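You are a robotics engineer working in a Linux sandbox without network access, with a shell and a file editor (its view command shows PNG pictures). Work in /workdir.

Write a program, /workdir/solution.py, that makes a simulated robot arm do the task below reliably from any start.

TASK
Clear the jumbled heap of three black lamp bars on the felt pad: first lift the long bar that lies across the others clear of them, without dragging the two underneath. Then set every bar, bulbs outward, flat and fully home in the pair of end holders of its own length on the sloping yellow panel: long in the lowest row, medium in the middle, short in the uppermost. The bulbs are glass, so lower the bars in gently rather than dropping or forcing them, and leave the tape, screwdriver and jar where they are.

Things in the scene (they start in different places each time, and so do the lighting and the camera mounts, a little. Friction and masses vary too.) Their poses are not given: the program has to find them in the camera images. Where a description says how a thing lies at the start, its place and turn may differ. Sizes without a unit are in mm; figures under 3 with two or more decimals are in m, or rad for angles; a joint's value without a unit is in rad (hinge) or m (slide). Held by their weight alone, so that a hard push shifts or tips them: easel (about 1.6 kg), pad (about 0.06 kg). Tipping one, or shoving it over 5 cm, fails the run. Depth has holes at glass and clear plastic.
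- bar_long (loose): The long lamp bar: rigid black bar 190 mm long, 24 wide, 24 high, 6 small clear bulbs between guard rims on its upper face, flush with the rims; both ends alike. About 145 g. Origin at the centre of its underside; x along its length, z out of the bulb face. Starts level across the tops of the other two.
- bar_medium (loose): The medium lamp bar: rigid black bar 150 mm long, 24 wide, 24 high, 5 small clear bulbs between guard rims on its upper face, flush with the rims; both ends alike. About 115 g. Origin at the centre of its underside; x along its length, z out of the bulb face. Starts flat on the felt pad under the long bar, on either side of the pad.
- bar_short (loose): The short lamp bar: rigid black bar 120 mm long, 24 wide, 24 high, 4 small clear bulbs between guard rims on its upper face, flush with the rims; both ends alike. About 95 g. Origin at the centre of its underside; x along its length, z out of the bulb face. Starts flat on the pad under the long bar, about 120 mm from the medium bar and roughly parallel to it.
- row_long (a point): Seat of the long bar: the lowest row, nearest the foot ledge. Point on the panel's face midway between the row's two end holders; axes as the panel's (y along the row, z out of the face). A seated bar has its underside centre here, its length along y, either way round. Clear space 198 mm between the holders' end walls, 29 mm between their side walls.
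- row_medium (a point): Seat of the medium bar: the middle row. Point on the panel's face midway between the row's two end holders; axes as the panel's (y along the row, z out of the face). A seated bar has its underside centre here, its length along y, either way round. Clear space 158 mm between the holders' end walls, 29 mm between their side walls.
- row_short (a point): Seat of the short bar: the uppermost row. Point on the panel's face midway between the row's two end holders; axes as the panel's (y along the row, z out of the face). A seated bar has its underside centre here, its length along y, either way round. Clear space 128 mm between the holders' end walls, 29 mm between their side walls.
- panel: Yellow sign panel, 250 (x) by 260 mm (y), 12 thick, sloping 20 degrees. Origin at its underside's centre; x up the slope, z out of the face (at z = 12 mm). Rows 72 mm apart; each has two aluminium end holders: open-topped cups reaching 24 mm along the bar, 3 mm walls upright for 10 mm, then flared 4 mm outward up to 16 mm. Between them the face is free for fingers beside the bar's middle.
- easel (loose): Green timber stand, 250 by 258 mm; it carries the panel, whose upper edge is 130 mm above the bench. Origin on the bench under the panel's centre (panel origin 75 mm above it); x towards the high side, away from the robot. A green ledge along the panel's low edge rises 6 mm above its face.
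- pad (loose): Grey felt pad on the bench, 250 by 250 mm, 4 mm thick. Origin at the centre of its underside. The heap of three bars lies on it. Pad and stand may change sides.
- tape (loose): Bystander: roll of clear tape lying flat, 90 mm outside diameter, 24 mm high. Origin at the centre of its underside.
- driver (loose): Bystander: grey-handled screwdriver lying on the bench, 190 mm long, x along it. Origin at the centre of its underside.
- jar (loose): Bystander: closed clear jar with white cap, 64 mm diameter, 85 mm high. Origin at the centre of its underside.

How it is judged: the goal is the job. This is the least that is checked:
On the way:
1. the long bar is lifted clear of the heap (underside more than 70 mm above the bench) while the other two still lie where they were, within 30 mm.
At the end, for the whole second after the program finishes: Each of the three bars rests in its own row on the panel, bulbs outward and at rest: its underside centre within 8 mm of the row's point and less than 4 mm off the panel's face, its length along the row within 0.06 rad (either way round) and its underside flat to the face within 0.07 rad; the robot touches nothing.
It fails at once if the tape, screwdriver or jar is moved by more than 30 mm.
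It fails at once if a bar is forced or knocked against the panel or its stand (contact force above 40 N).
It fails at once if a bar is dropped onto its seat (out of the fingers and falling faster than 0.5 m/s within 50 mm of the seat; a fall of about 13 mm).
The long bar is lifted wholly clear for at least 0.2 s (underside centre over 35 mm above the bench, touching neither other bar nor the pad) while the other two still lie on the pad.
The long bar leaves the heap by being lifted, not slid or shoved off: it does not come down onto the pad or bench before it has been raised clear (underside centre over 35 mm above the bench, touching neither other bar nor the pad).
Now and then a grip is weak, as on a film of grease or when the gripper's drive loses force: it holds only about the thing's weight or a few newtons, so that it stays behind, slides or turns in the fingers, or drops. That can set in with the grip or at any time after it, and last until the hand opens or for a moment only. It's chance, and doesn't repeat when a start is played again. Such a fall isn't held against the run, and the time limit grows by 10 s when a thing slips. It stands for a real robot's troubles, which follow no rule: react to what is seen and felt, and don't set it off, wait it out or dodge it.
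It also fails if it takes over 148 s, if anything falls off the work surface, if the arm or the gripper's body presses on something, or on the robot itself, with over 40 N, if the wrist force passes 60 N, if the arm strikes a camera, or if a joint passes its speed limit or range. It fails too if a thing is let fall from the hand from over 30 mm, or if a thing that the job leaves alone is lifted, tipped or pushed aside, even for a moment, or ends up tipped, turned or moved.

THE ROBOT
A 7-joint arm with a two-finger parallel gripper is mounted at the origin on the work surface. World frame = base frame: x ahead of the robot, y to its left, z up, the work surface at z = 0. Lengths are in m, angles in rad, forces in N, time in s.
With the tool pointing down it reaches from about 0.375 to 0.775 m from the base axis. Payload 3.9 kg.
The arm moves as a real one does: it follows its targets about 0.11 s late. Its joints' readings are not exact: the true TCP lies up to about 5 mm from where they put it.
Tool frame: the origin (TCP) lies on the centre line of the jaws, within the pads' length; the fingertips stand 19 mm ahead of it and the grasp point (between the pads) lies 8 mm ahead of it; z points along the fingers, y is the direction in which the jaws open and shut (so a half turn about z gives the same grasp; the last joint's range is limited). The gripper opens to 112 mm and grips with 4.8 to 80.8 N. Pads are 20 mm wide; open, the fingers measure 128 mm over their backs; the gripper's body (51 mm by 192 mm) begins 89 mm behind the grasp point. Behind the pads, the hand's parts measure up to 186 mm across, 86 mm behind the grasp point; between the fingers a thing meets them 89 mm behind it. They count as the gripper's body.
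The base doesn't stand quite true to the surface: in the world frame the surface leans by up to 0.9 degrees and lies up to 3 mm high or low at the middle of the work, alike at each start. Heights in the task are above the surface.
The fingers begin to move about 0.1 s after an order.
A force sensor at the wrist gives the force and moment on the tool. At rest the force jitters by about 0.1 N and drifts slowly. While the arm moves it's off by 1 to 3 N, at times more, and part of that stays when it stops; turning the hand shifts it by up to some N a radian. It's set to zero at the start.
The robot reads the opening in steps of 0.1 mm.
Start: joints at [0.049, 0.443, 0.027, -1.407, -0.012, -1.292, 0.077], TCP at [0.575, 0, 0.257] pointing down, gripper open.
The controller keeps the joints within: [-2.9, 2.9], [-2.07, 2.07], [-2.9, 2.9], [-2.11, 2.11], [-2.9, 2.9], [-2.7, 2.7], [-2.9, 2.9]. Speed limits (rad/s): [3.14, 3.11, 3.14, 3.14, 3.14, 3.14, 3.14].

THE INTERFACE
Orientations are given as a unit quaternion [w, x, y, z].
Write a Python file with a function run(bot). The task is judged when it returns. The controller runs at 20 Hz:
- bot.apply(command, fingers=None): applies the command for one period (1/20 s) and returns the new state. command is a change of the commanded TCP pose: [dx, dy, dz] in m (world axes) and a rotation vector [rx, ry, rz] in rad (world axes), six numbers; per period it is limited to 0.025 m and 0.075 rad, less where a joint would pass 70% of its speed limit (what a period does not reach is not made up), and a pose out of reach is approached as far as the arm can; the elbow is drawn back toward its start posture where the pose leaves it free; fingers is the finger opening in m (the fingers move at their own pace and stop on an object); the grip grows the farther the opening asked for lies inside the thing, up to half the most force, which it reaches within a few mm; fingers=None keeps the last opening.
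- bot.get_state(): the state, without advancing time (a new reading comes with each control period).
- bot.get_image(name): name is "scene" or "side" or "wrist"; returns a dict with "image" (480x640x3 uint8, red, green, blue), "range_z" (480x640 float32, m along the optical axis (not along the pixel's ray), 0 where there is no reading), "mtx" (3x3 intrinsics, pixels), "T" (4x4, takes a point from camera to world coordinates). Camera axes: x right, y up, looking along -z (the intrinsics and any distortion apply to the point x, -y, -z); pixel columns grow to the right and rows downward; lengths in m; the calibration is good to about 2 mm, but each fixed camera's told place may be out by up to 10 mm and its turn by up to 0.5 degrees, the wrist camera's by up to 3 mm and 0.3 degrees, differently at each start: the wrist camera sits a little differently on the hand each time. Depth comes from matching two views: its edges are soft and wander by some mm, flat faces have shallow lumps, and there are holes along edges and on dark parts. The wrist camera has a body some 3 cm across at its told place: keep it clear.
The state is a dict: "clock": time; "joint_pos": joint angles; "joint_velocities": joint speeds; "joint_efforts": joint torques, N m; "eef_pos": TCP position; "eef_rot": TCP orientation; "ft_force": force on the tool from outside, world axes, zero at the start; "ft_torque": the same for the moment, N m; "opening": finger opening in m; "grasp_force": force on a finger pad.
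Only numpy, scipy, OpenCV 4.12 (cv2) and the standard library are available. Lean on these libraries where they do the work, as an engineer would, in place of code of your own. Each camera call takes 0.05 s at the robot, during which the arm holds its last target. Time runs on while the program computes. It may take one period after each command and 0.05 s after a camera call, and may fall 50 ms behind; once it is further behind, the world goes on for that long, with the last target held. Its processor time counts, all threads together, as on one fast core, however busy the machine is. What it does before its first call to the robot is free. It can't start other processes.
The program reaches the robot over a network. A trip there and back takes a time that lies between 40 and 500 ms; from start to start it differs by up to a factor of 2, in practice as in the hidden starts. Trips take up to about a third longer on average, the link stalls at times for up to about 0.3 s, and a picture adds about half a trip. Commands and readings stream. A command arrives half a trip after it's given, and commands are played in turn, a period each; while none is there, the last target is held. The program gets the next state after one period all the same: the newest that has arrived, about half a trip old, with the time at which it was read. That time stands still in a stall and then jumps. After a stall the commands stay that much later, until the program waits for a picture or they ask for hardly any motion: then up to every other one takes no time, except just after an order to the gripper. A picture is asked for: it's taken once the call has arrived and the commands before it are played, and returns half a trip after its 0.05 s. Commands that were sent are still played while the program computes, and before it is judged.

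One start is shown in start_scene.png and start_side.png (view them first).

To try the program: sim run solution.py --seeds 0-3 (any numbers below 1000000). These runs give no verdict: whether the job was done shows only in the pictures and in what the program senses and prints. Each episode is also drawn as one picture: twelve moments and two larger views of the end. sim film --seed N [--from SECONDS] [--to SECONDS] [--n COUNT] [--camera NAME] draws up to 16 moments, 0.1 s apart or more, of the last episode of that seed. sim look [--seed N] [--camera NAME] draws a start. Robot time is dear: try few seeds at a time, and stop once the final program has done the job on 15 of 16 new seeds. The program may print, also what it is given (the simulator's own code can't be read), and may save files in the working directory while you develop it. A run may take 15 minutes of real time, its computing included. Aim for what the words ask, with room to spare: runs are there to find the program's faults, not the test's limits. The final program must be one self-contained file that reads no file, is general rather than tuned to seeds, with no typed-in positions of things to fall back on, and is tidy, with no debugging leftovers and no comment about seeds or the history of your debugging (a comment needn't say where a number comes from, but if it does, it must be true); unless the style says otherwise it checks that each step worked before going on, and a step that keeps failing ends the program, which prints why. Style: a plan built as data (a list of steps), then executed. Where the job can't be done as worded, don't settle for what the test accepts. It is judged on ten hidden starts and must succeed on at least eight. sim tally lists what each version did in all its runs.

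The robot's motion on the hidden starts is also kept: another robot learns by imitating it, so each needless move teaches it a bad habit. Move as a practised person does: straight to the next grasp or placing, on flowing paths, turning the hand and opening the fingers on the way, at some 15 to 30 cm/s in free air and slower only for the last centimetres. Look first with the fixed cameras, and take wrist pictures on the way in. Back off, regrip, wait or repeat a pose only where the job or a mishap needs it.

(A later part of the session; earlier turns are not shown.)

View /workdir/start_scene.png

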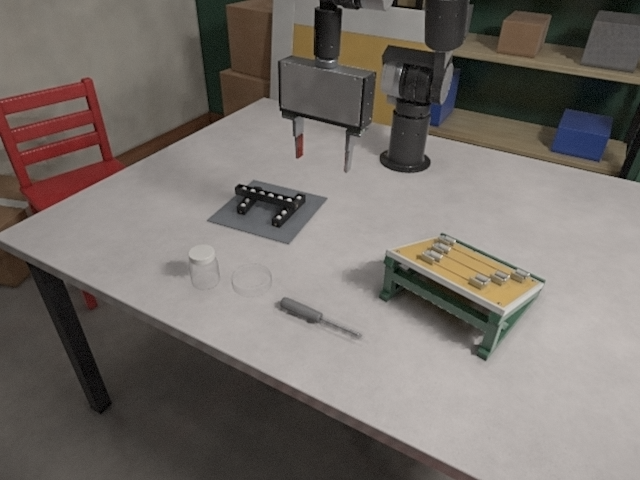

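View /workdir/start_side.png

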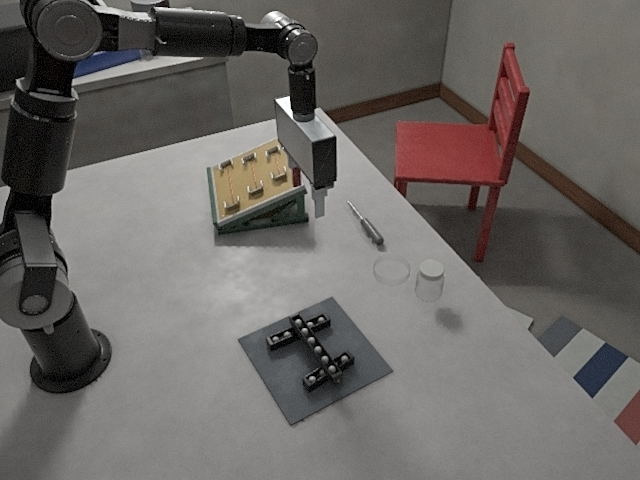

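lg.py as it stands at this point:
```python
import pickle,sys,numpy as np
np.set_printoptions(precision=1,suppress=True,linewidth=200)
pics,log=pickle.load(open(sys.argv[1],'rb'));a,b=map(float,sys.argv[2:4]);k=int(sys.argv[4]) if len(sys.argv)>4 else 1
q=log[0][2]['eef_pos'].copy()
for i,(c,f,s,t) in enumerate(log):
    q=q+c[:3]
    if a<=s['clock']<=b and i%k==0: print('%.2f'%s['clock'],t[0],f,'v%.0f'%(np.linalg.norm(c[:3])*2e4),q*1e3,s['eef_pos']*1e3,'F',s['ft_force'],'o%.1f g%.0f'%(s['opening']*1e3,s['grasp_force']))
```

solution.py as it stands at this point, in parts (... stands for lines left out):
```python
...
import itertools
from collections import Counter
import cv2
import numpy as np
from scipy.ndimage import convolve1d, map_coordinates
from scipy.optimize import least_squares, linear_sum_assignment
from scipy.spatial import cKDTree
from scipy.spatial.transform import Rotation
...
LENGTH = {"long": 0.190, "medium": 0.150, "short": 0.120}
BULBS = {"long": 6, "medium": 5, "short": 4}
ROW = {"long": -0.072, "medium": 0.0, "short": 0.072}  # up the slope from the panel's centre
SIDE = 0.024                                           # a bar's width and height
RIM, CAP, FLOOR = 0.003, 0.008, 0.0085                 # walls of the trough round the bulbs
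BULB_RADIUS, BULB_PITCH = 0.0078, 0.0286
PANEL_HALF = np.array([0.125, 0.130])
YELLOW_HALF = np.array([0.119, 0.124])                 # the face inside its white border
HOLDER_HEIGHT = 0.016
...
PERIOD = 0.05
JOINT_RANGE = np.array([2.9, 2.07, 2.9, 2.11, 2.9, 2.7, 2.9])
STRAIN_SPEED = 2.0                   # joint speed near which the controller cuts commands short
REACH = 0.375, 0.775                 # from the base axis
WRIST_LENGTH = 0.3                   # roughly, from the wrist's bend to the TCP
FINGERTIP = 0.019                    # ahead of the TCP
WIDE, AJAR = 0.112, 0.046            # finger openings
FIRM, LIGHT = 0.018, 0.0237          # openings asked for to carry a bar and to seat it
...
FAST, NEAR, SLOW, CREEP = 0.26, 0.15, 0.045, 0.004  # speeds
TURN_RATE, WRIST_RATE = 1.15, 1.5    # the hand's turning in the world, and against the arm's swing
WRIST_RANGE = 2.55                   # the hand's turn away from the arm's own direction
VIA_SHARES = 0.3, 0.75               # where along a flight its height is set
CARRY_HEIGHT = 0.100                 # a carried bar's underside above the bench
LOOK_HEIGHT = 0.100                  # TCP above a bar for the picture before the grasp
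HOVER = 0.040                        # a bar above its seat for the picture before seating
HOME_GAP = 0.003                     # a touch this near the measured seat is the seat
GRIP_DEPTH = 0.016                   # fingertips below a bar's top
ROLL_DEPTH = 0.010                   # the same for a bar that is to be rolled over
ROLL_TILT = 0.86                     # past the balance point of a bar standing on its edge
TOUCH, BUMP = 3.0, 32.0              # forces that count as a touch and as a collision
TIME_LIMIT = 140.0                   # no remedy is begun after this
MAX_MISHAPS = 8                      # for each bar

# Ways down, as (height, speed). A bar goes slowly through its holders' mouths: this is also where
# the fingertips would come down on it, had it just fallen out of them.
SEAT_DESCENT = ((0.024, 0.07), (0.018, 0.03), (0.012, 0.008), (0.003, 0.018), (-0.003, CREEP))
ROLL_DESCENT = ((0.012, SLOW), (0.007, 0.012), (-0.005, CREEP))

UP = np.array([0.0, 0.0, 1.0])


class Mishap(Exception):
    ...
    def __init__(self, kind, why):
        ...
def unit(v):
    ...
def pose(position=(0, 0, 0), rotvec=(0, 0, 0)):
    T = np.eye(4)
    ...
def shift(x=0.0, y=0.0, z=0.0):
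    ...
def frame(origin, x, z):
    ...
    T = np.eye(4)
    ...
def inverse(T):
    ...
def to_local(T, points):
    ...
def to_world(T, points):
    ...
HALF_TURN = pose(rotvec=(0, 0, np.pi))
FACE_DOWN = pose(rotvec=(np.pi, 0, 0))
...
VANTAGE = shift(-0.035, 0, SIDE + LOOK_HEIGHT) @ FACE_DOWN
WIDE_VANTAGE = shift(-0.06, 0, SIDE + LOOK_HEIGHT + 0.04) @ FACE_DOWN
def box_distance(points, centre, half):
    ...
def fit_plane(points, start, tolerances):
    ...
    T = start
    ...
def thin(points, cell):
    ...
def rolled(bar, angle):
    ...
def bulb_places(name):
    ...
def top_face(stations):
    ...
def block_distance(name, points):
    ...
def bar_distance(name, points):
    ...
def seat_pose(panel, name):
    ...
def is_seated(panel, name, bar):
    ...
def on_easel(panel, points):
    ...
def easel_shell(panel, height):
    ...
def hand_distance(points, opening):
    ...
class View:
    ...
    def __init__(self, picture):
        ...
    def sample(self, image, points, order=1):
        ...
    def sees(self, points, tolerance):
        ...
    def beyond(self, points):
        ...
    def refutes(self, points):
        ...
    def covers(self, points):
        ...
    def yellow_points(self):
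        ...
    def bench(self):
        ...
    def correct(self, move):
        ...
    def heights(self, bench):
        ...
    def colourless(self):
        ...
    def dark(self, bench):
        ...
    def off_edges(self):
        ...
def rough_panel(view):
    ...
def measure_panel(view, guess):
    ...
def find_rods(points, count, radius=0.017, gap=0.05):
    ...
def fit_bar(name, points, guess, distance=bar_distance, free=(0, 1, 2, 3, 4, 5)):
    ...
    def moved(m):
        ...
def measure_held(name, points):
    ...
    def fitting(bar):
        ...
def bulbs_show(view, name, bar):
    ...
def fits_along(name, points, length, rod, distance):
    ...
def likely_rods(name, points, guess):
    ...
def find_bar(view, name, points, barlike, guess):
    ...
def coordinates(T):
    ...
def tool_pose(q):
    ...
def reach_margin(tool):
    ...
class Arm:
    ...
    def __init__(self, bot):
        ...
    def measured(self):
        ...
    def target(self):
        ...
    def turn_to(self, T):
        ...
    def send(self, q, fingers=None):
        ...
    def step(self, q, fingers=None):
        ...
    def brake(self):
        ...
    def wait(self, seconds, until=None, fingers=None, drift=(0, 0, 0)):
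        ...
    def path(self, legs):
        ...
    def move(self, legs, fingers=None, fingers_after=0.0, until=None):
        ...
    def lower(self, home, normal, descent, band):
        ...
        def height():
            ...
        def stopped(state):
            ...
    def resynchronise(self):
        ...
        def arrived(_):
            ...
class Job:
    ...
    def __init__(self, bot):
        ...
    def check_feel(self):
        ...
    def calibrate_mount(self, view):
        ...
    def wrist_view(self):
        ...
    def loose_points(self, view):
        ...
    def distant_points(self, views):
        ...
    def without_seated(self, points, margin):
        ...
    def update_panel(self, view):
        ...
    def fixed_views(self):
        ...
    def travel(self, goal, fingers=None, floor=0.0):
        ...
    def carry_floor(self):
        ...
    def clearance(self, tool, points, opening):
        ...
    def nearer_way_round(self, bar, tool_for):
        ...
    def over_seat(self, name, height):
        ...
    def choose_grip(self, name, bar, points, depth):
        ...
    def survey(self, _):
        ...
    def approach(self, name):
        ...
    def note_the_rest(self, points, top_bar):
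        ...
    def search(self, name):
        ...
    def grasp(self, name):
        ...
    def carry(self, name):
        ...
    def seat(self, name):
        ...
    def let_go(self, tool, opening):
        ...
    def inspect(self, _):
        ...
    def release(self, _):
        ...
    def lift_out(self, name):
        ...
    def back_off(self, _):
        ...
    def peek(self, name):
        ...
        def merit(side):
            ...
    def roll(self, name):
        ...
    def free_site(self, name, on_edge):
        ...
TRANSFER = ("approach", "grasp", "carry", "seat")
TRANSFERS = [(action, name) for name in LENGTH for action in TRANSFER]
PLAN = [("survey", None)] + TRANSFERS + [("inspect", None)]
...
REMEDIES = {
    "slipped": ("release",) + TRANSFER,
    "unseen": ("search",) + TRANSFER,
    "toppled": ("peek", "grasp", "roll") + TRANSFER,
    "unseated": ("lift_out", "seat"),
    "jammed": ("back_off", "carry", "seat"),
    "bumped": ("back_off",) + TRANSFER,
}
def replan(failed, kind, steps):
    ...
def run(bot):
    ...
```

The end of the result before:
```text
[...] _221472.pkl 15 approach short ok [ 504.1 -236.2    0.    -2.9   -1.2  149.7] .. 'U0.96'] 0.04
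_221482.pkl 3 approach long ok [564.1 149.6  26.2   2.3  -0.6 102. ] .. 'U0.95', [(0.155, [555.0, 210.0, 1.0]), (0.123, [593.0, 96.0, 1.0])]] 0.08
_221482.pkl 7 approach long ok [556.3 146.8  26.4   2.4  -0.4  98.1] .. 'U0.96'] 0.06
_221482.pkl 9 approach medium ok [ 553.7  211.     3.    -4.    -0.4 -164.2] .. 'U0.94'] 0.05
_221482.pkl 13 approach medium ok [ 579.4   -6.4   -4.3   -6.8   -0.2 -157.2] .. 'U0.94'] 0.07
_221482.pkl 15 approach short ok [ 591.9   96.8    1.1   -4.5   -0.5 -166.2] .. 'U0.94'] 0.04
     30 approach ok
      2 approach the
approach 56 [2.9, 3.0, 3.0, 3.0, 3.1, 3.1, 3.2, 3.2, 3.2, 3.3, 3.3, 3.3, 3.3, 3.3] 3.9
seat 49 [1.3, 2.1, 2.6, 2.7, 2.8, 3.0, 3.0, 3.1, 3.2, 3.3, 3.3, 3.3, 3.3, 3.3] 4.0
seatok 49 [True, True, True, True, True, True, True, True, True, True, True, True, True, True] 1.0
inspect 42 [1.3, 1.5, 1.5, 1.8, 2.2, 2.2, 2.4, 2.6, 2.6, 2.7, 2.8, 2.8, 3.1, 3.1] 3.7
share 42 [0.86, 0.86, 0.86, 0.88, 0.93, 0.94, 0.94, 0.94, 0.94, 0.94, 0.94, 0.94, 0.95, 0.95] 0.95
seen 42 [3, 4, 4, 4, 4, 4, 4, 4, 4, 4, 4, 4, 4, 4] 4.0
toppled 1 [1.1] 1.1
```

```bash
cd /workdir; (cat solution.py tail.py; sed 's/k+7/k+5/g; s/f=0.030/f=0.0247/; s/k+5: f=0.018/k+5 and f is None: f=0.0237/' inject.py; echo "DROPS=[(('seat','long'),6),(('seat','medium'),11),(('seat','short'),17)]") > devd.py; sim run devd.py --seeds 21-23 | grep -v 'held\|picture'
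```

```text
seed 21: ran (53.73 s, 0.83 s of it while the program computed)
  peaks (forces smoothed over 0.04 s; joint_speed as a share of its limit): {'wrist_N': 41.98, 'joint_speed': 0.54}
  printed:
       12.1 seat long F 2.1 grip med 40
    12.1 s, seat long: the bar slipped out of the fingers
            seat offset long [-0.7, 6.2, 5.4, -33.2, -0.1, 179.9]
       22.2 seat long F 11.4 grip med 10
       34.6 seat medium F 2.3 grip med 39
    34.6 s, seat medium: the bar slipped out of the fingers
            seat offset medium [-0.1, 2.2, -0.2, 2.6, -0.1, -179.9]
       36.7 approach medium F 23.9 
       48.3 seat short F 1.2 grip med 11
    48.4 s, seat short: the bar slipped out of the fingers
       48.7 release short F 32.9 
    48.7 s, release short: the hand met something
       49.5 back_off short F 42.9 
            seat offset short [-0.1, 2.4, -0.0, 2.1, -0.0, -180.0]
            seat offset long [-2.2, -0.4, -0.9, -1.6, 0.2, 0.2]
            seat offset medium [-0.6, -0.3, -0.7, -1.0, 0.2, 0.3]
            seat offset short [-0.1, 2.1, -0.1, -2.4, -0.1, -0.0]
    All three bars are seated.
    data/run_374647.pkl
seed 22: ran (45.59 s, 0.67 s of it while the program computed)
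  peaks (forces smoothed over 0.04 s; joint_speed as a share of its limit): {'wrist_N': 48.46, 'joint_speed': 0.59}
  printed:
        9.8 seat long F 1.7 grip med 40
    9.9 s, seat long: the bar slipped out of the fingers
            seat offset long [1.2, 5.5, 6.1, 30.3, 0.1, -0.1]
       19.6 seat long F 12.3 grip med 13
       29.0 seat medium F 2.1 grip med 40
    29.1 s, seat medium: the bar slipped out of the fingers
            seat offset medium [0.5, 1.4, 0.0, -3.0, -0.0, -0.0]
       40.0 seat short F 19.0 grip med 10
    40.1 s, seat short: the bar is caught 16 mm above its seat
       40.2 lift_out short F 38.2 
    40.3 s, lift_out short: the hand met something
       41.0 back_off short F 51.1 
    41.3 s, carry short: the bar slipped out of the fingers
            seat offset short [-1.8, 0.9, -0.3, -3.1, -0.2, -0.0]
            seat offset long [1.3, -1.1, -0.6, -1.1, -0.0, 0.3]
            seat offset medium [1.6, 1.5, -0.3, -1.7, -0.0, 0.1]
            seat offset short [-0.7, 1.0, -0.2, -2.9, -0.1, 0.1]
    All three bars are seated.
    data/run_364652.pkl
seed 23: ran (86.22 s, 0.92 s of it while the program computed)
  peaks (forces smoothed over 0.04 s; joint_speed as a share of its limit): {'wrist_N': 41.1, 'joint_speed': 0.7}
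  printed:
        9.7 seat long F 2.2 grip med 40
    9.9 s, seat long: the bar slipped out of the fingers
    12.2 s, approach long: the bar does not lie bulbs up
    29.6 s, approach long: the bar does not lie bulbs up
       52.6 seat long F 12.0 grip med 10
       62.0 seat medium F 2.2 grip med 40
    62.0 s, seat medium: the bar slipped out of the fingers
            seat offset medium [-0.5, 4.6, 4.7, -28.4, -0.2, 179.7]
       71.2 seat medium F 5.0 grip med 15
       81.3 seat short F 1.6 grip med 10
    81.3 s, seat short: the bar slipped out of the fingers
       81.6 release short F 36.5 
    81.6 s, release short: the hand met something
       82.4 back_off short F 42.8 
            seat offset short [-0.6, 1.8, -0.4, 2.1, -0.2, 179.7]
            seat offset long [-0.6, -0.3, -0.7, -1.6, 0.0, 0.0]
            seat offset medium [-0.4, -0.1, -0.5, -1.3, -0.1, 0.1]
            seat offset short [-0.1, 1.5, -0.3, -0.1, -0.1, 1.7]
    All three bars are seated.
    data/run_388593.pkl
3 run
```

```bash
cd /workdir; python3 lg.py data/run_374647.pkl 47.3 49.6 1 | cut -c1-120; python3 lg.py data/run_364652.pkl 39.2 41 1| cut -c1-120
```

```text
47.30 seat 0.0237 v19 [572.2 333.1 156.5] [567.3 333.6 177. ] F [ 0.3 -0.9 -0.6] o23.7 g40
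47.36 seat 0.0237 v14 [572.4 333.1 155.8] [569.2 333.2 176.1] F [ 0.  -0.3 -0.1] o23.7 g40
47.41 seat 0.0237 v11 [572.6 333.  155.3] [569.6 333.4 173.8] F [ 0.4 -0.9 -0.8] o23.7 g40
47.46 seat 0.0237 v9 [572.7 333.  154.9] [569.8 333.6 170.9] F [-0.  -0.3 -0.6] o23.9 g19
47.50 seat 0.0247 v8 [572.9 333.  154.5] [570.2 333.6 168.3] F [ 0.1 -0.5 -0.2] o23.9 g11
47.56 seat 0.0247 v8 [573.  333.  154.1] [571.1 333.2 165.1] F [ 0.2 -0.5 -1. ] o23.9 g10
47.61 seat 0.0247 v8 [573.1 332.9 153.7] [571.8 332.8 162.7] F [ 0.4 -0.6 -0.7] o23.9 g10
47.65 seat 0.0247 v8 [573.3 332.9 153.3] [572.3 332.5 161. ] F [ 0.4 -0.1 -1. ] o23.9 g10
47.71 seat 0.0247 v8 [573.4 332.9 153. ] [572.8 332.1 159.1] F [ 0.3 -0.  -0.7] o23.9 g10
47.76 seat 0.0237 v8 [573.5 332.9 152.6] [572.8 331.8 157.9] F [-0.1 -0.6 -0.9] o23.9 g10
47.81 seat 0.0237 v8 [573.7 332.8 152.2] [572.7 331.8 157. ] F [ 0.1 -0.5 -1.1] o23.9 g10
47.86 seat 0.0237 v8 [573.8 332.8 151.8] [572.6 331.9 156.4] F [ 0.3 -0.3 -0.7] o23.9 g10
47.91 seat 0.0237 v9 [573.9 332.8 151.4] [572.5 332.1 156. ] F [ 0.3 -0.4 -0.5] o23.9 g10
47.96 seat 0.0237 v10 [574.1 332.8 151. ] [572.4 332.4 155.7] F [-0.  -0.6 -1. ] o23.9 g10
48.00 seat 0.0237 v11 [574.3 332.7 150.4] [572.7 332.9 155.5] F [-0.  -0.1 -0.2] o24.4 g0
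48.06 seat 0.0237 v13 [574.5 332.7 149.8] [573.1 333.5 155.3] F [-0.3 -0.3  0.2] o24.6 g0
48.11 seat 0.0237 v15 [574.7 332.7 149.1] [573.3 333.8 155.1] F [-0.1 -0.5  0. ] o24.6 g0
48.16 seat 0.0237 v17 [575.  332.6 148.3] [573.5 334.  154.8] F [ 0.  -0.5 -0.1] o24.7 g0
48.20 seat 0.0237 v18 [575.3 332.6 147.5] [573.9 334.1 154.6] F [-0.1 -0.4 -0.1] o24.7 g0
48.26 seat 0.0237 v18 [575.6 332.5 146.6] [574.4 334.1 154.4] F [ 0.3 -0.3  0.2] o24.0 g0
48.30 seat 0.0237 v18 [575.9 332.5 145.8] [574.8 334.2 154.2] F [ 0.1 -0.4  0.3] o23.8 g0
48.36 seat None v173 [574.8 334.2 154.2] [575.  334.1 153.7] F [ 0.2 -0.4  0.6] o23.7 g0
48.40 release 0.046 v0 [574.8 334.2 154.2] [575.  333.8 153.1] F [-0.  -0.6  0.3] o23.7 g0
48.46 release None v0 [574.8 334.2 154.2] [575.  333.6 152.4] F [-3.9  0.1  8.7] o23.7 g5
48.51 release None v0 [574.8 334.2 154.2] [575.  333.6 152.4] F [-6.3 -0.5 11.9] o23.7 g7
48.55 release None v0 [574.8 334.2 154.2] [575.1 333.6 152.4] F [-8.  -0.9 14. ] o23.7 g8
48.61 release None v0 [574.8 334.2 154.2] [575.1 333.6 152.3] F [-11.7  -1.2  20.1] o23.7 g11
48.66 release None v0 [574.8 334.2 154.2] [575.2 333.6 152.1] F [-16.   -1.5  28.7] o23.8 g16
48.71 release None v43 [575.2 333.6 152.1] [575.2 333.6 152. ] F [-19.1  -1.8  34.2] o23.8 g19
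48.76 back_off None v3 [575.1 333.6 152.3] [575.2 333.6 152. ] F [-21.   -2.7  37.3] o23.8 g21
48.81 back_off None v13 [574.9 333.7 152.9] [575.2 333.7 152. ] F [-18.4  -3.   36.1] o23.8 g20
48.86 back_off None v33 [574.4 333.8 154.4] [575.1 333.7 152.1] F [-12.1  -2.5  28.6] o23.7 g15
48.91 back_off None v60 [573.4 333.9 157.3] [575.6 333.6 152.4] F [-3.4 -1.5 22.4] o26.5 g11
48.96 back_off None v90 [571.9 334.2 161.5] [575.6 333.6 152.2] F [-2.4  0.1  8.3] o31.4 g4
49.01 back_off None v117 [570.  334.6 167. ] [575.4 334.  151.9] F [0.3 0.2 0.8] o37.3 g0
49.05 back_off None v136 [567.8 335.  173.5] [575.3 334.2 151.7] F [-0.3 -0.1  0.1] o42.0 g0
49.11 back_off None v141 [565.6 335.4 180.1] [575.2 334.4 151.5] F [-0.4 -0.4  0.1] o44.8 g0
49.16 back_off None v130 [563.4 335.8 186.3] [575.3 334.3 151.4] F [-0.  -0.5  0.2] o45.6 g0
49.21 back_off None v108 [561.7 336.2 191.4] [575.4 334.2 151.4] F [ 0.  -0.6  0.2] o45.8 g0
49.25 back_off None v80 [560.4 336.4 195.1] [575.3 333.9 151.3] F [ 0.2 -0.5  0.2] o45.9 g0
49.30 back_off None v51 [559.6 336.6 197.5] [574.9 333.4 151.3] F [ 0.2 -0.2  0.4] o45.9 g0
49.36 back_off None v26 [559.1 336.7 198.8] [574.  332.7 151.8] F [ 0.1 -0.2 -0.6] o45.9 g0
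49.41 back_off None v10 [559.  336.7 199.2] [572.9 331.8 154. ] F [ 0.3  0.  -1.1] o46.0 g0
49.46 back_off None v2 [559.  336.7 199.3] [571.6 330.5 158. ] F [ 0.4 -0.9 -1.2] o46.0 g0
49.51 approach 0.07 v2 [559.  336.7 199.4] [570.3 329.6 163.8] F [-0.1 -1.3 -0. ] o46.0 g0
49.56 approach 0.07 v8 [559.2 336.9 199.6] [568.8 330.  171.1] F [ 0.4 -0.7  0.3] o46.0 g0
39.24 seat 0.0237 v9 [ 634.1 -196.5  144.2] [ 630.3 -196.8  155.6] F [ 0.4 -0.4 -0.6] o23.9 g10
39.29 seat 0.0247 v8 [ 634.3 -196.5  143.8] [ 631.3 -196.5  152.9] F [ 0.9  0.4 -0.9] o23.9 g10
39.34 seat 0.0247 v8 [ 634.4 -196.5  143.4] [ 632.2 -196.1  150.5] F [ 1.  -0.1 -1.2] o23.9 g10
39.39 seat 0.0247 v8 [ 634.5 -196.4  143.1] [ 632.8 -195.9  148.6] F [-0.1  0.3 -1.4] o23.9 g10
39.44 seat 0.0247 v8 [ 634.6 -196.4  142.7] [ 633.2 -195.8  147.2] F [-0.4 -0.1 -1.1] o23.9 g10
39.49 seat 0.0247 v8 [ 634.8 -196.4  142.3] [ 633.4 -195.9  146.2] F [-0.   0.2 -1.2] o23.9 g10
39.54 seat 0.0237 v8 [ 634.9 -196.4  141.9] [ 633.3 -196.2  145.5] F [-0.  -0.1 -0.7] o23.9 g10
39.59 seat 0.0237 v8 [ 635.  -196.3  141.6] [ 633.2 -196.6  145. ] F [-0.2 -0.1 -0.6] o23.9 g10
39.64 seat 0.0237 v8 [ 635.2 -196.3  141.2] [ 633.2 -196.9  144.6] F [-0.3  0.1 -1. ] o23.9 g10
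39.68 seat 0.0237 v8 [ 635.3 -196.3  140.8] [ 633.1 -197.2  144.4] F [-0.4 -0.2 -0.3] o24.2 g0
39.74 seat 0.0237 v9 [ 635.5 -196.2  140.3] [ 633.3 -197.   144.1] F [-0.1  0.4  0.2] o24.5 g0
39.79 seat 0.0237 v11 [ 635.6 -196.2  139.8] [ 633.8 -196.9  143.9] F [0.1 0.  0.1] o24.6 g0
39.84 seat 0.0237 v13 [ 635.8 -196.1  139.2] [ 634.2 -196.9  143.7] F [-0.2 -0.3  0.6] o24.7 g0
39.89 seat 0.0237 v15 [ 636.1 -196.1  138.6] [ 634.4 -196.9  143.4] F [-2.8 -0.1  5.1] o24.7 g3
39.94 seat 0.0237 v16 [ 636.3 -196.   137.8] [ 634.3 -196.9  143.2] F [-6.9  0.7  8.8] o24.3 g5
39.99 seat 0.0237 v17 [ 636.6 -196.   137. ] [ 634.2 -197.   143.1] F [-8.9  1.6 12.8] o23.9 g7
40.04 seat 0.0237 v18 [ 636.9 -195.9  136.1] [ 634.2 -197.   143. ] F [-10.7   1.9  15.6] o23.8 g9
40.08 seat None v149 [ 634.2 -197.   143. ] [ 634.2 -197.   142.9] F [-12.2   2.5  18.1] o23.8 g10
40.14 lift_out 0.018 v2 [ 634.2 -197.   143.1] [ 634.3 -197.   142.9] F [-15.    3.2  22.4] o23.8 g13
40.18 lift_out 0.018 v8 [ 634.1 -197.   143.5] [ 634.3 -197.   142.8] F [-17.1   3.8  26.1] o23.8 g15
40.24 lift_out 0.018 v20 [ 633.7 -197.1  144.4] [ 634.4 -197.   142.7] F [-20.7   4.8  31.7] o23.8 g18
40.29 lift_out None v36 [ 634.4 -197.   142.7] [ 634.4 -197.   142.6] F [-24.1   5.7  37.4] o23.8 g21
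40.34 back_off None v3 [ 634.3 -197.   142.8] [ 634.6 -197.1  142.5] F [-23.2   5.3  39.4] o23.8 g21
40.39 back_off None v13 [ 634.1 -197.1  143.4] [ 635.  -197.2  142.4] F [-25.1   5.7  44.1] o23.8 g24
40.44 back_off None v33 [ 633.6 -197.2  145. ] [ 635.3 -197.3  142.5] F [-19.4   5.5  31.4] o23.8 g17
40.49 back_off None v60 [ 632.6 -197.4  147.8] [ 635.3 -197.3  142.7] F [-13.2   4.7  22.5] o23.8 g12
40.54 back_off None v90 [ 631.1 -197.7  152.1] [ 634.9 -197.4  142.8] F [-12.1   3.1  16. ] o22.9 g10
40.59 back_off None v117 [ 629.2 -198.1  157.6] [ 634.  -197.8  142.6] F [-9.2  1.5 11.2] o19.9 g7
40.64 back_off None v136 [ 627.  -198.5  164. ] [ 633.7 -197.9  142.6] F [-10.4   2.1  12.8] o18.8 g12
40.69 back_off None v141 [ 624.7 -199.   170.6] [ 634.3 -198.   143.1] F [-3.1  0.3 12.1] o18.3 g6
40.73 back_off None v130 [ 622.6 -199.4  176.8] [ 634.9 -197.9  143.6] F [-2.9  0.9  9.4] o18.1 g5
40.79 back_off None v108 [ 620.8 -199.8  181.9] [ 634.9 -197.9  143.6] F [-3.5  0.8  6.4] o18.0 g4
40.84 back_off None v80 [ 619.5 -200.   185.6] [ 634.8 -197.9  143.6] F [-1.3  0.7  4.2] o18.0 g2
40.89 back_off None v51 [ 618.7 -200.2  188. ] [ 634.  -197.9  143.8] F [ 0.7 -0.1 -1. ] o18.0 g0
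40.94 back_off None v26 [ 618.3 -200.3  189.3] [ 632.1 -197.5  145.5] F [ 0.5 -0.2 -1.3] o18.0 g0
40.99 back_off None v10 [ 618.1 -200.3  189.7] [ 630.  -197.2  149.8] F [ 1.1  0.4 -0.9] o18.0 g0
```

```bash
cd /workdir; sed -i 's/(0.018, 0.03), (0.012, 0.008)/(0.018, 0.03), (0.0105, 0.008)/' solution.py; python3 - <<'E'
import ast,re
src=open('/workdir/solution.py').read();t=ast.parse(src)
names=[n.name for n in ast.walk(t) if isinstance(n,ast.FunctionDef)]+re.findall(r'\b[A-Z][A-Z_]{2,}\b',src)
print('unused:',[n for n in set(names) if len(re.findall(r'\b'+n+r'\b',src))<2], 'long lines:',[i for i,l in enumerate(src.split('\n')) if len(l)>120])
E
md5sum solution.py; sim run solution.py --seeds 100-107
```

```text
unused: [] long lines: []
03d89117cbce5c658df950a7128f740e  solution.py
seed 100: ran (39.05 s, 0.32 s of it while the program computed)
  peaks (forces smoothed over 0.04 s; joint_speed as a share of its limit): {'wrist_N': 12.07, 'joint_speed': 0.42}
  printed:
    All three bars are seated.
seed 101: ran (40.21 s, 0.26 s of it while the program computed)
  peaks (forces smoothed over 0.04 s; joint_speed as a share of its limit): {'wrist_N': 12.67, 'joint_speed': 0.53}
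  printed:
    All three bars are seated.
seed 102: ran (41.83 s, 0.21 s of it while the program computed)
  peaks (forces smoothed over 0.04 s; joint_speed as a share of its limit): {'wrist_N': 14.73, 'joint_speed': 0.58}
  printed:
    All three bars are seated.
seed 103: ran (49.01 s, 0.36 s of it while the program computed)
  peaks (forces smoothed over 0.04 s; joint_speed as a share of its limit): {'wrist_N': 11.25, 'joint_speed': 0.67}
  printed:
    All three bars are seated.
seed 104: ran (43.56 s, 0.19 s of it while the program computed)
  peaks (forces smoothed over 0.04 s; joint_speed as a share of its limit): {'wrist_N': 13.7, 'joint_speed': 0.44}
  printed:
    All three bars are seated.
seed 105: ran (44.28 s, 0.21 s of it while the program computed)
  peaks (forces smoothed over 0.04 s; joint_speed as a share of its limit): {'wrist_N': 12.88, 'joint_speed': 0.56}
  printed:
    All three bars are seated.
seed 106: ran (41.23 s, 0.26 s of it while the program computed)
  peaks (forces smoothed over 0.04 s; joint_speed as a share of its limit): {'wrist_N': 13.46, 'joint_speed': 0.48}
  printed:
    All three bars are seated.
seed 107: ran (40.54 s, 0.2 s of it while the program computed)
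  peaks (forces smoothed over 0.04 s; joint_speed as a share of its limit): {'wrist_N': 14.82, 'joint_speed': 0.69}
  printed:
    All three bars are seated.
seed 100 drawn, picture: /workdir/pics/film_47_100.png
seed 101 drawn, picture: /workdir/pics/film_47_101.png
seed 102 drawn, picture: /workdir/pics/film_47_102.png
seed 103 drawn, picture: /workdir/pics/film_47_103.png
seed 104 drawn, picture: /workdir/pics/film_47_104.png
seed 105 drawn, picture: /workdir/pics/film_47_105.png
seed 106 drawn, picture: /workdir/pics/film_47_106.png
seed 107 drawn, picture: /workdir/pics/film_47_107.png
8 run
```

```bash
cd /workdir; sim run solution.py --seeds 108-115 | grep -v drawn; python3 - <<'E'
import cv2,glob,numpy as np
for k,rng in enumerate((range(100,108),range(108,116))):
    rows=[]
    for s in rng:
        im=cv2.imread(glob.glob('pics/film_*_%d.png'%s)[0]);a=np.hstack([im[:225,:300],im[450:675,900:1200],cv2.resize(im[675:985,:600],(435,225))]);cv2.putText(a,str(s),(610,215),0,.7,(0,0,255),2);rows.append(a)
    cv2.imwrite('sheet%d.png'%k,np.hstack([np.vstack(rows[:4]),np.vstack(rows[4:])]))
E
```

View /workdir/sheet0.png

View /workdir/sheet1.png

```text
seed 108: ran (42.06 s, 0.27 s of it while the program computed)
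  peaks (forces smoothed over 0.04 s; joint_speed as a share of its limit): {'wrist_N': 14.14, 'joint_speed': 0.45}
  printed:
    All three bars are seated.
seed 109: ran (42.82 s, 0.23 s of it while the program computed)
  peaks (forces smoothed over 0.04 s; joint_speed as a share of its limit): {'wrist_N': 10.68, 'joint_speed': 0.51}
  printed:
    All three bars are seated.
seed 110: ran (39.13 s, 0.27 s of it while the program computed)
  peaks (forces smoothed over 0.04 s; joint_speed as a share of its limit): {'wrist_N': 12.29, 'joint_speed': 0.54}
  printed:
    All three bars are seated.
seed 111: ran (42.86 s, 0.22 s of it while the program computed)
  peaks (forces smoothed over 0.04 s; joint_speed as a share of its limit): {'wrist_N': 11.95, 'joint_speed': 0.49}
  printed:
    All three bars are seated.
seed 112: ran (44.88 s, 0.18 s of it while the program computed)
  peaks (forces smoothed over 0.04 s; joint_speed as a share of its limit): {'wrist_N': 11.78, 'joint_speed': 0.48}
  printed:
    All three bars are seated.
seed 113: ran (44.31 s, 0.28 s of it while the program computed)
  peaks (forces smoothed over 0.04 s; joint_speed as a share of its limit): {'wrist_N': 14.0, 'joint_speed': 0.38}
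  printed:
    All three bars are seated.
seed 114: ran (38.45 s, 0.21 s of it while the program computed)
  peaks (forces smoothed over 0.04 s; joint_speed as a share of its limit): {'wrist_N': 11.42, 'joint_speed': 0.65}
  printed:
    All three bars are seated.
seed 115: ran (42.72 s, 0.24 s of it while the program computed)
  peaks (forces smoothed over 0.04 s; joint_speed as a share of its limit): {'wrist_N': 11.89, 'joint_speed': 0.67}
  printed:
    All three bars are seated.
8 run
```

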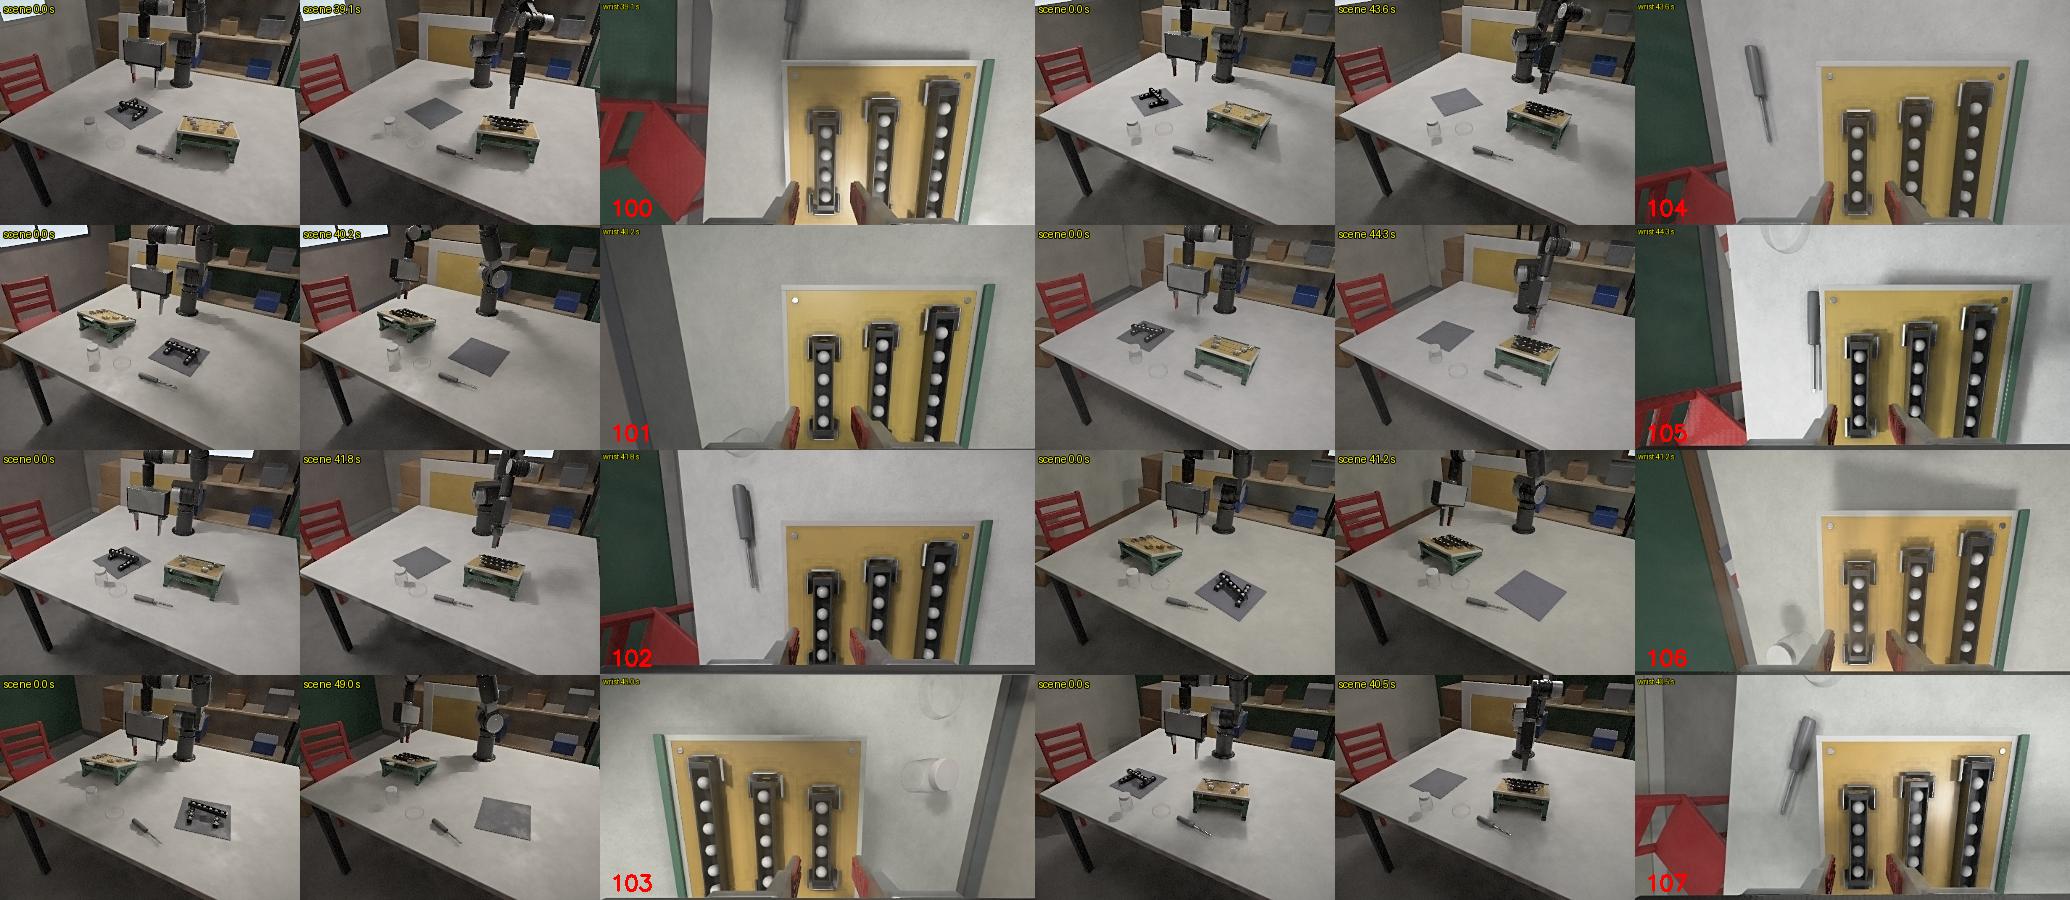

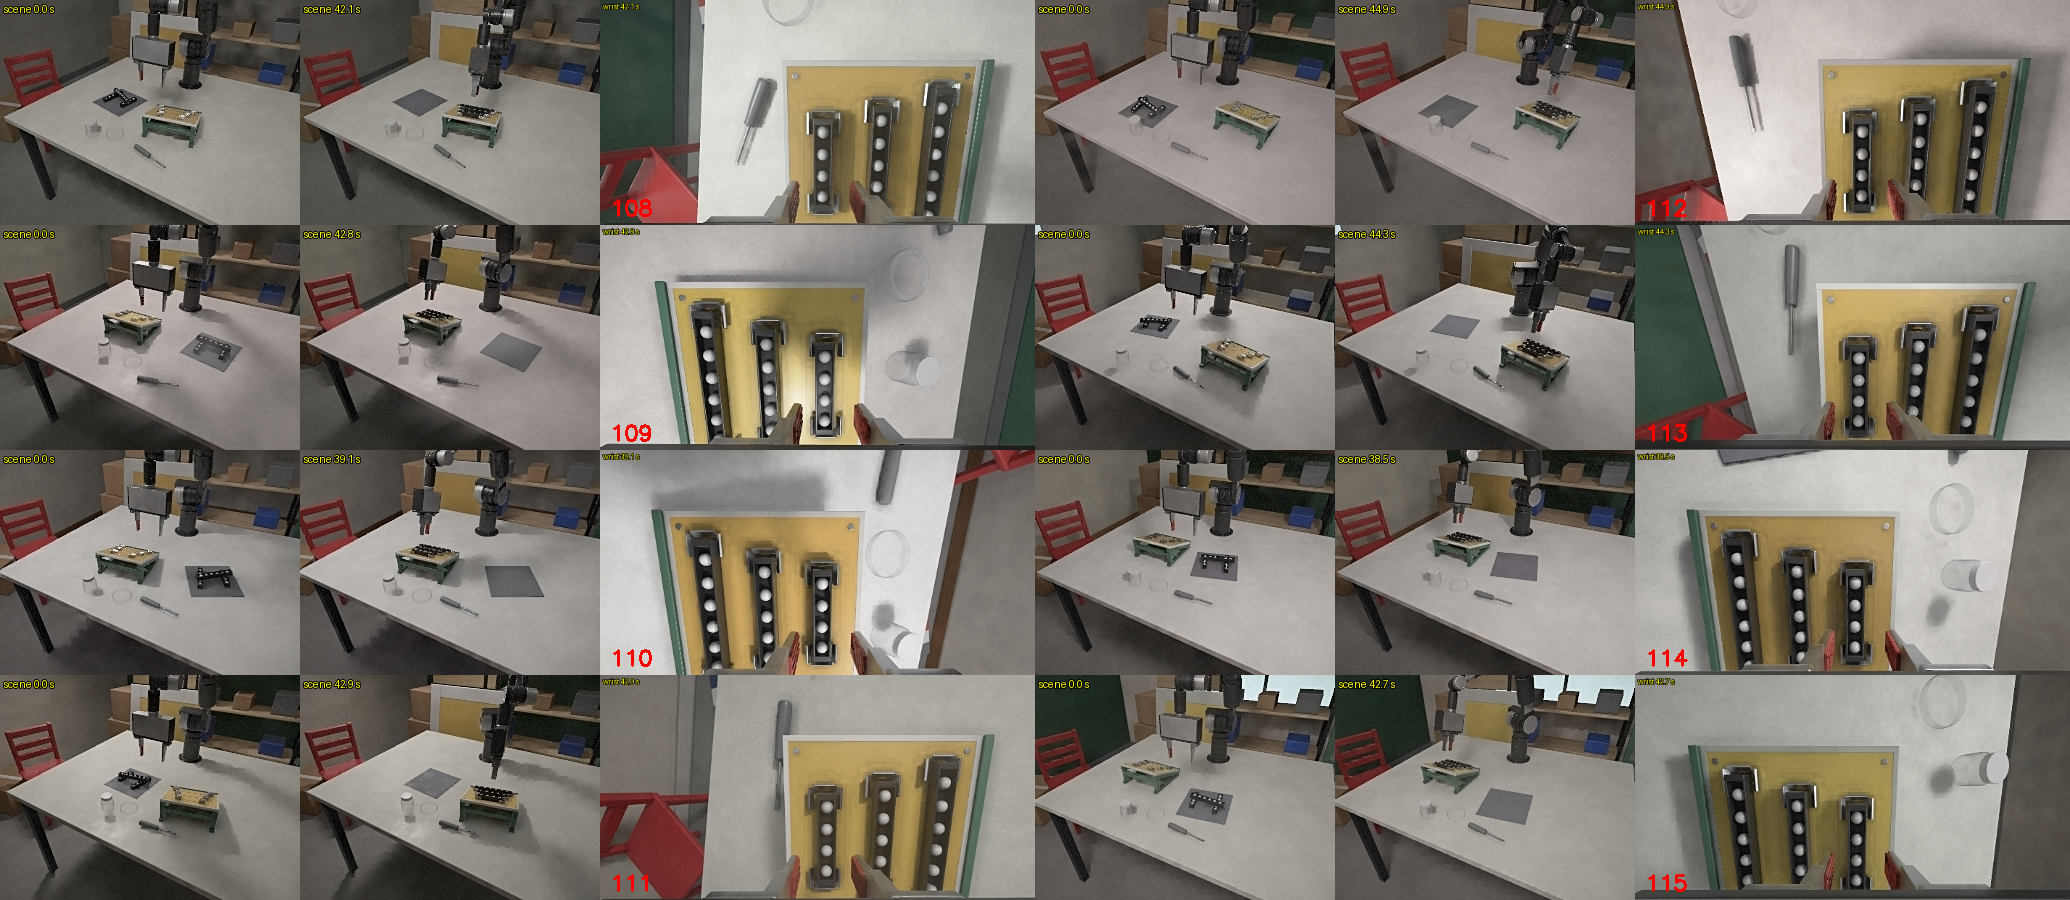

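```bash
cd /workdir; sim film --seed 110 --from 5 --to 8.3 --n 12 --camera scene; sim tally | cut -c1-200; md5sum solution.py; rm -rf data __pycache__ a.py b.py co.py v.py ed.py off.py lg.py pp.py shape.py dev*.py grab*.py inject.py tail.py o.png o2.png sheet?.png; ls; grep -n -i 'seed\|debug' solution.py; cp "$(ls -t pics/part_*110.png | head -1)" /tmp/lift.png
```

View /tmp/lift.png

```text
picture: /workdir/pics/part_2_110.png
version 1, grab.py: 4 runs, on seeds 0-3; peak wrist force 0 N, highest fall 0 mm, largest shift of a thing to be left alone 0 mm
version 2, grab2.py: 3 runs, on seeds 0-2; peak wrist force 60 N, highest fall 0 mm, largest shift of a thing to be left alone 0 mm
version 3, dev.py: 2 runs, on seeds 0-1; peak wrist force 22 N, highest fall 0 mm, largest shift of a thing to be left alone 0 mm
version 4, dev.py: 6 runs, on seeds 2-7; peak wrist force 60 N, highest fall 0 mm, largest shift of a thing to be left alone 0 mm
version 5, devd.py: 2 runs, on seeds 5-6; peak wrist force 18 N, highest fall 78 mm, largest shift of a thing to be left alone 1 mm
version 6, devd.py: 3 runs, on seeds 8-10; peak wrist force 46 N, highest fall 115 mm, largest shift of a thing to be left alone 0 mm
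version 7, devd.py: 3 runs, on seeds 8-10; peak wrist force 17 N, highest fall 117 mm, largest shift of a thing to be left alone 0 mm
version 8, dev.py: 6 runs, on seeds 11-16; peak wrist force 18 N, highest fall 0 mm, largest shift of a thing to be left alone 0 mm
version 9, dev.py: 4 runs, on seeds 17-20; peak wrist force 13 N, highest fall 0 mm, largest shift of a thing to be left alone 0 mm
version 10, devd.py: 3 runs, on seeds 21-23; peak wrist force 61 N, highest fall 102 mm, largest shift of a thing to be left alone 0 mm
version 11, devd.py: 3 runs, on seeds 21-23; peak wrist force 48 N, highest fall 34 mm, largest shift of a thing to be left alone 0 mm
version 12, solution.py as it stands: 16 runs, on seeds 100-115; peak wrist force 15 N, highest fall 0 mm, largest shift of a thing to be left alone 0 mm
03d89117cbce5c658df950a7128f740e  solution.py
pics
solution.py
start_scene.png
start_side.png
```

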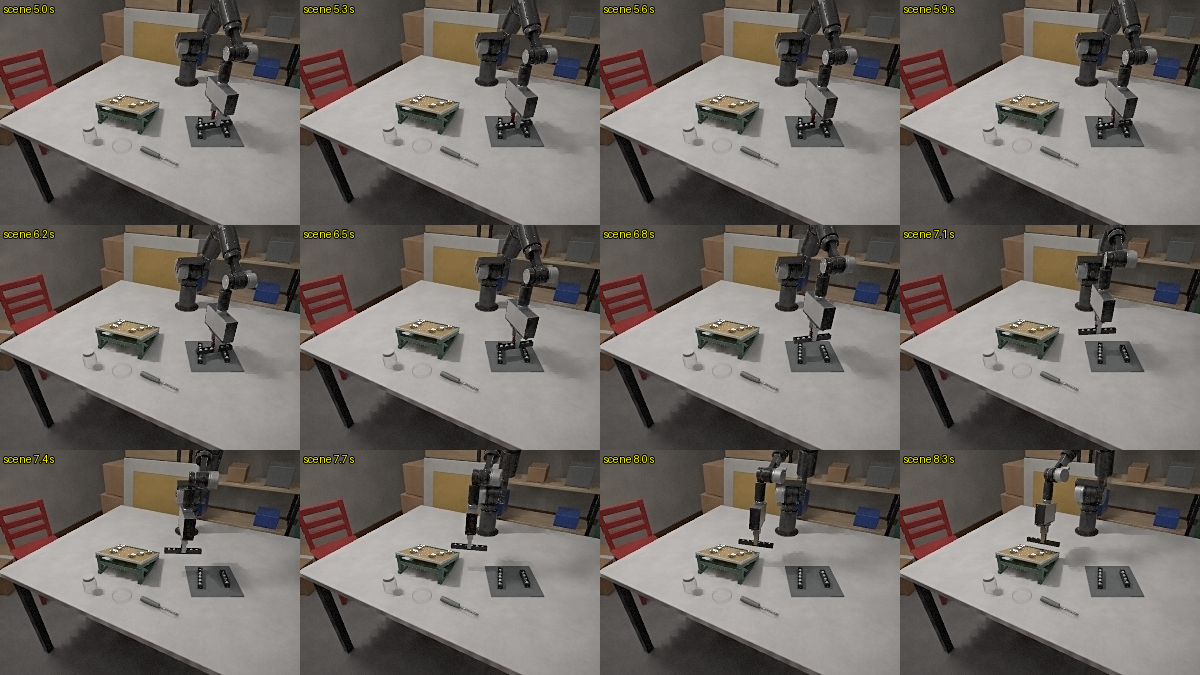

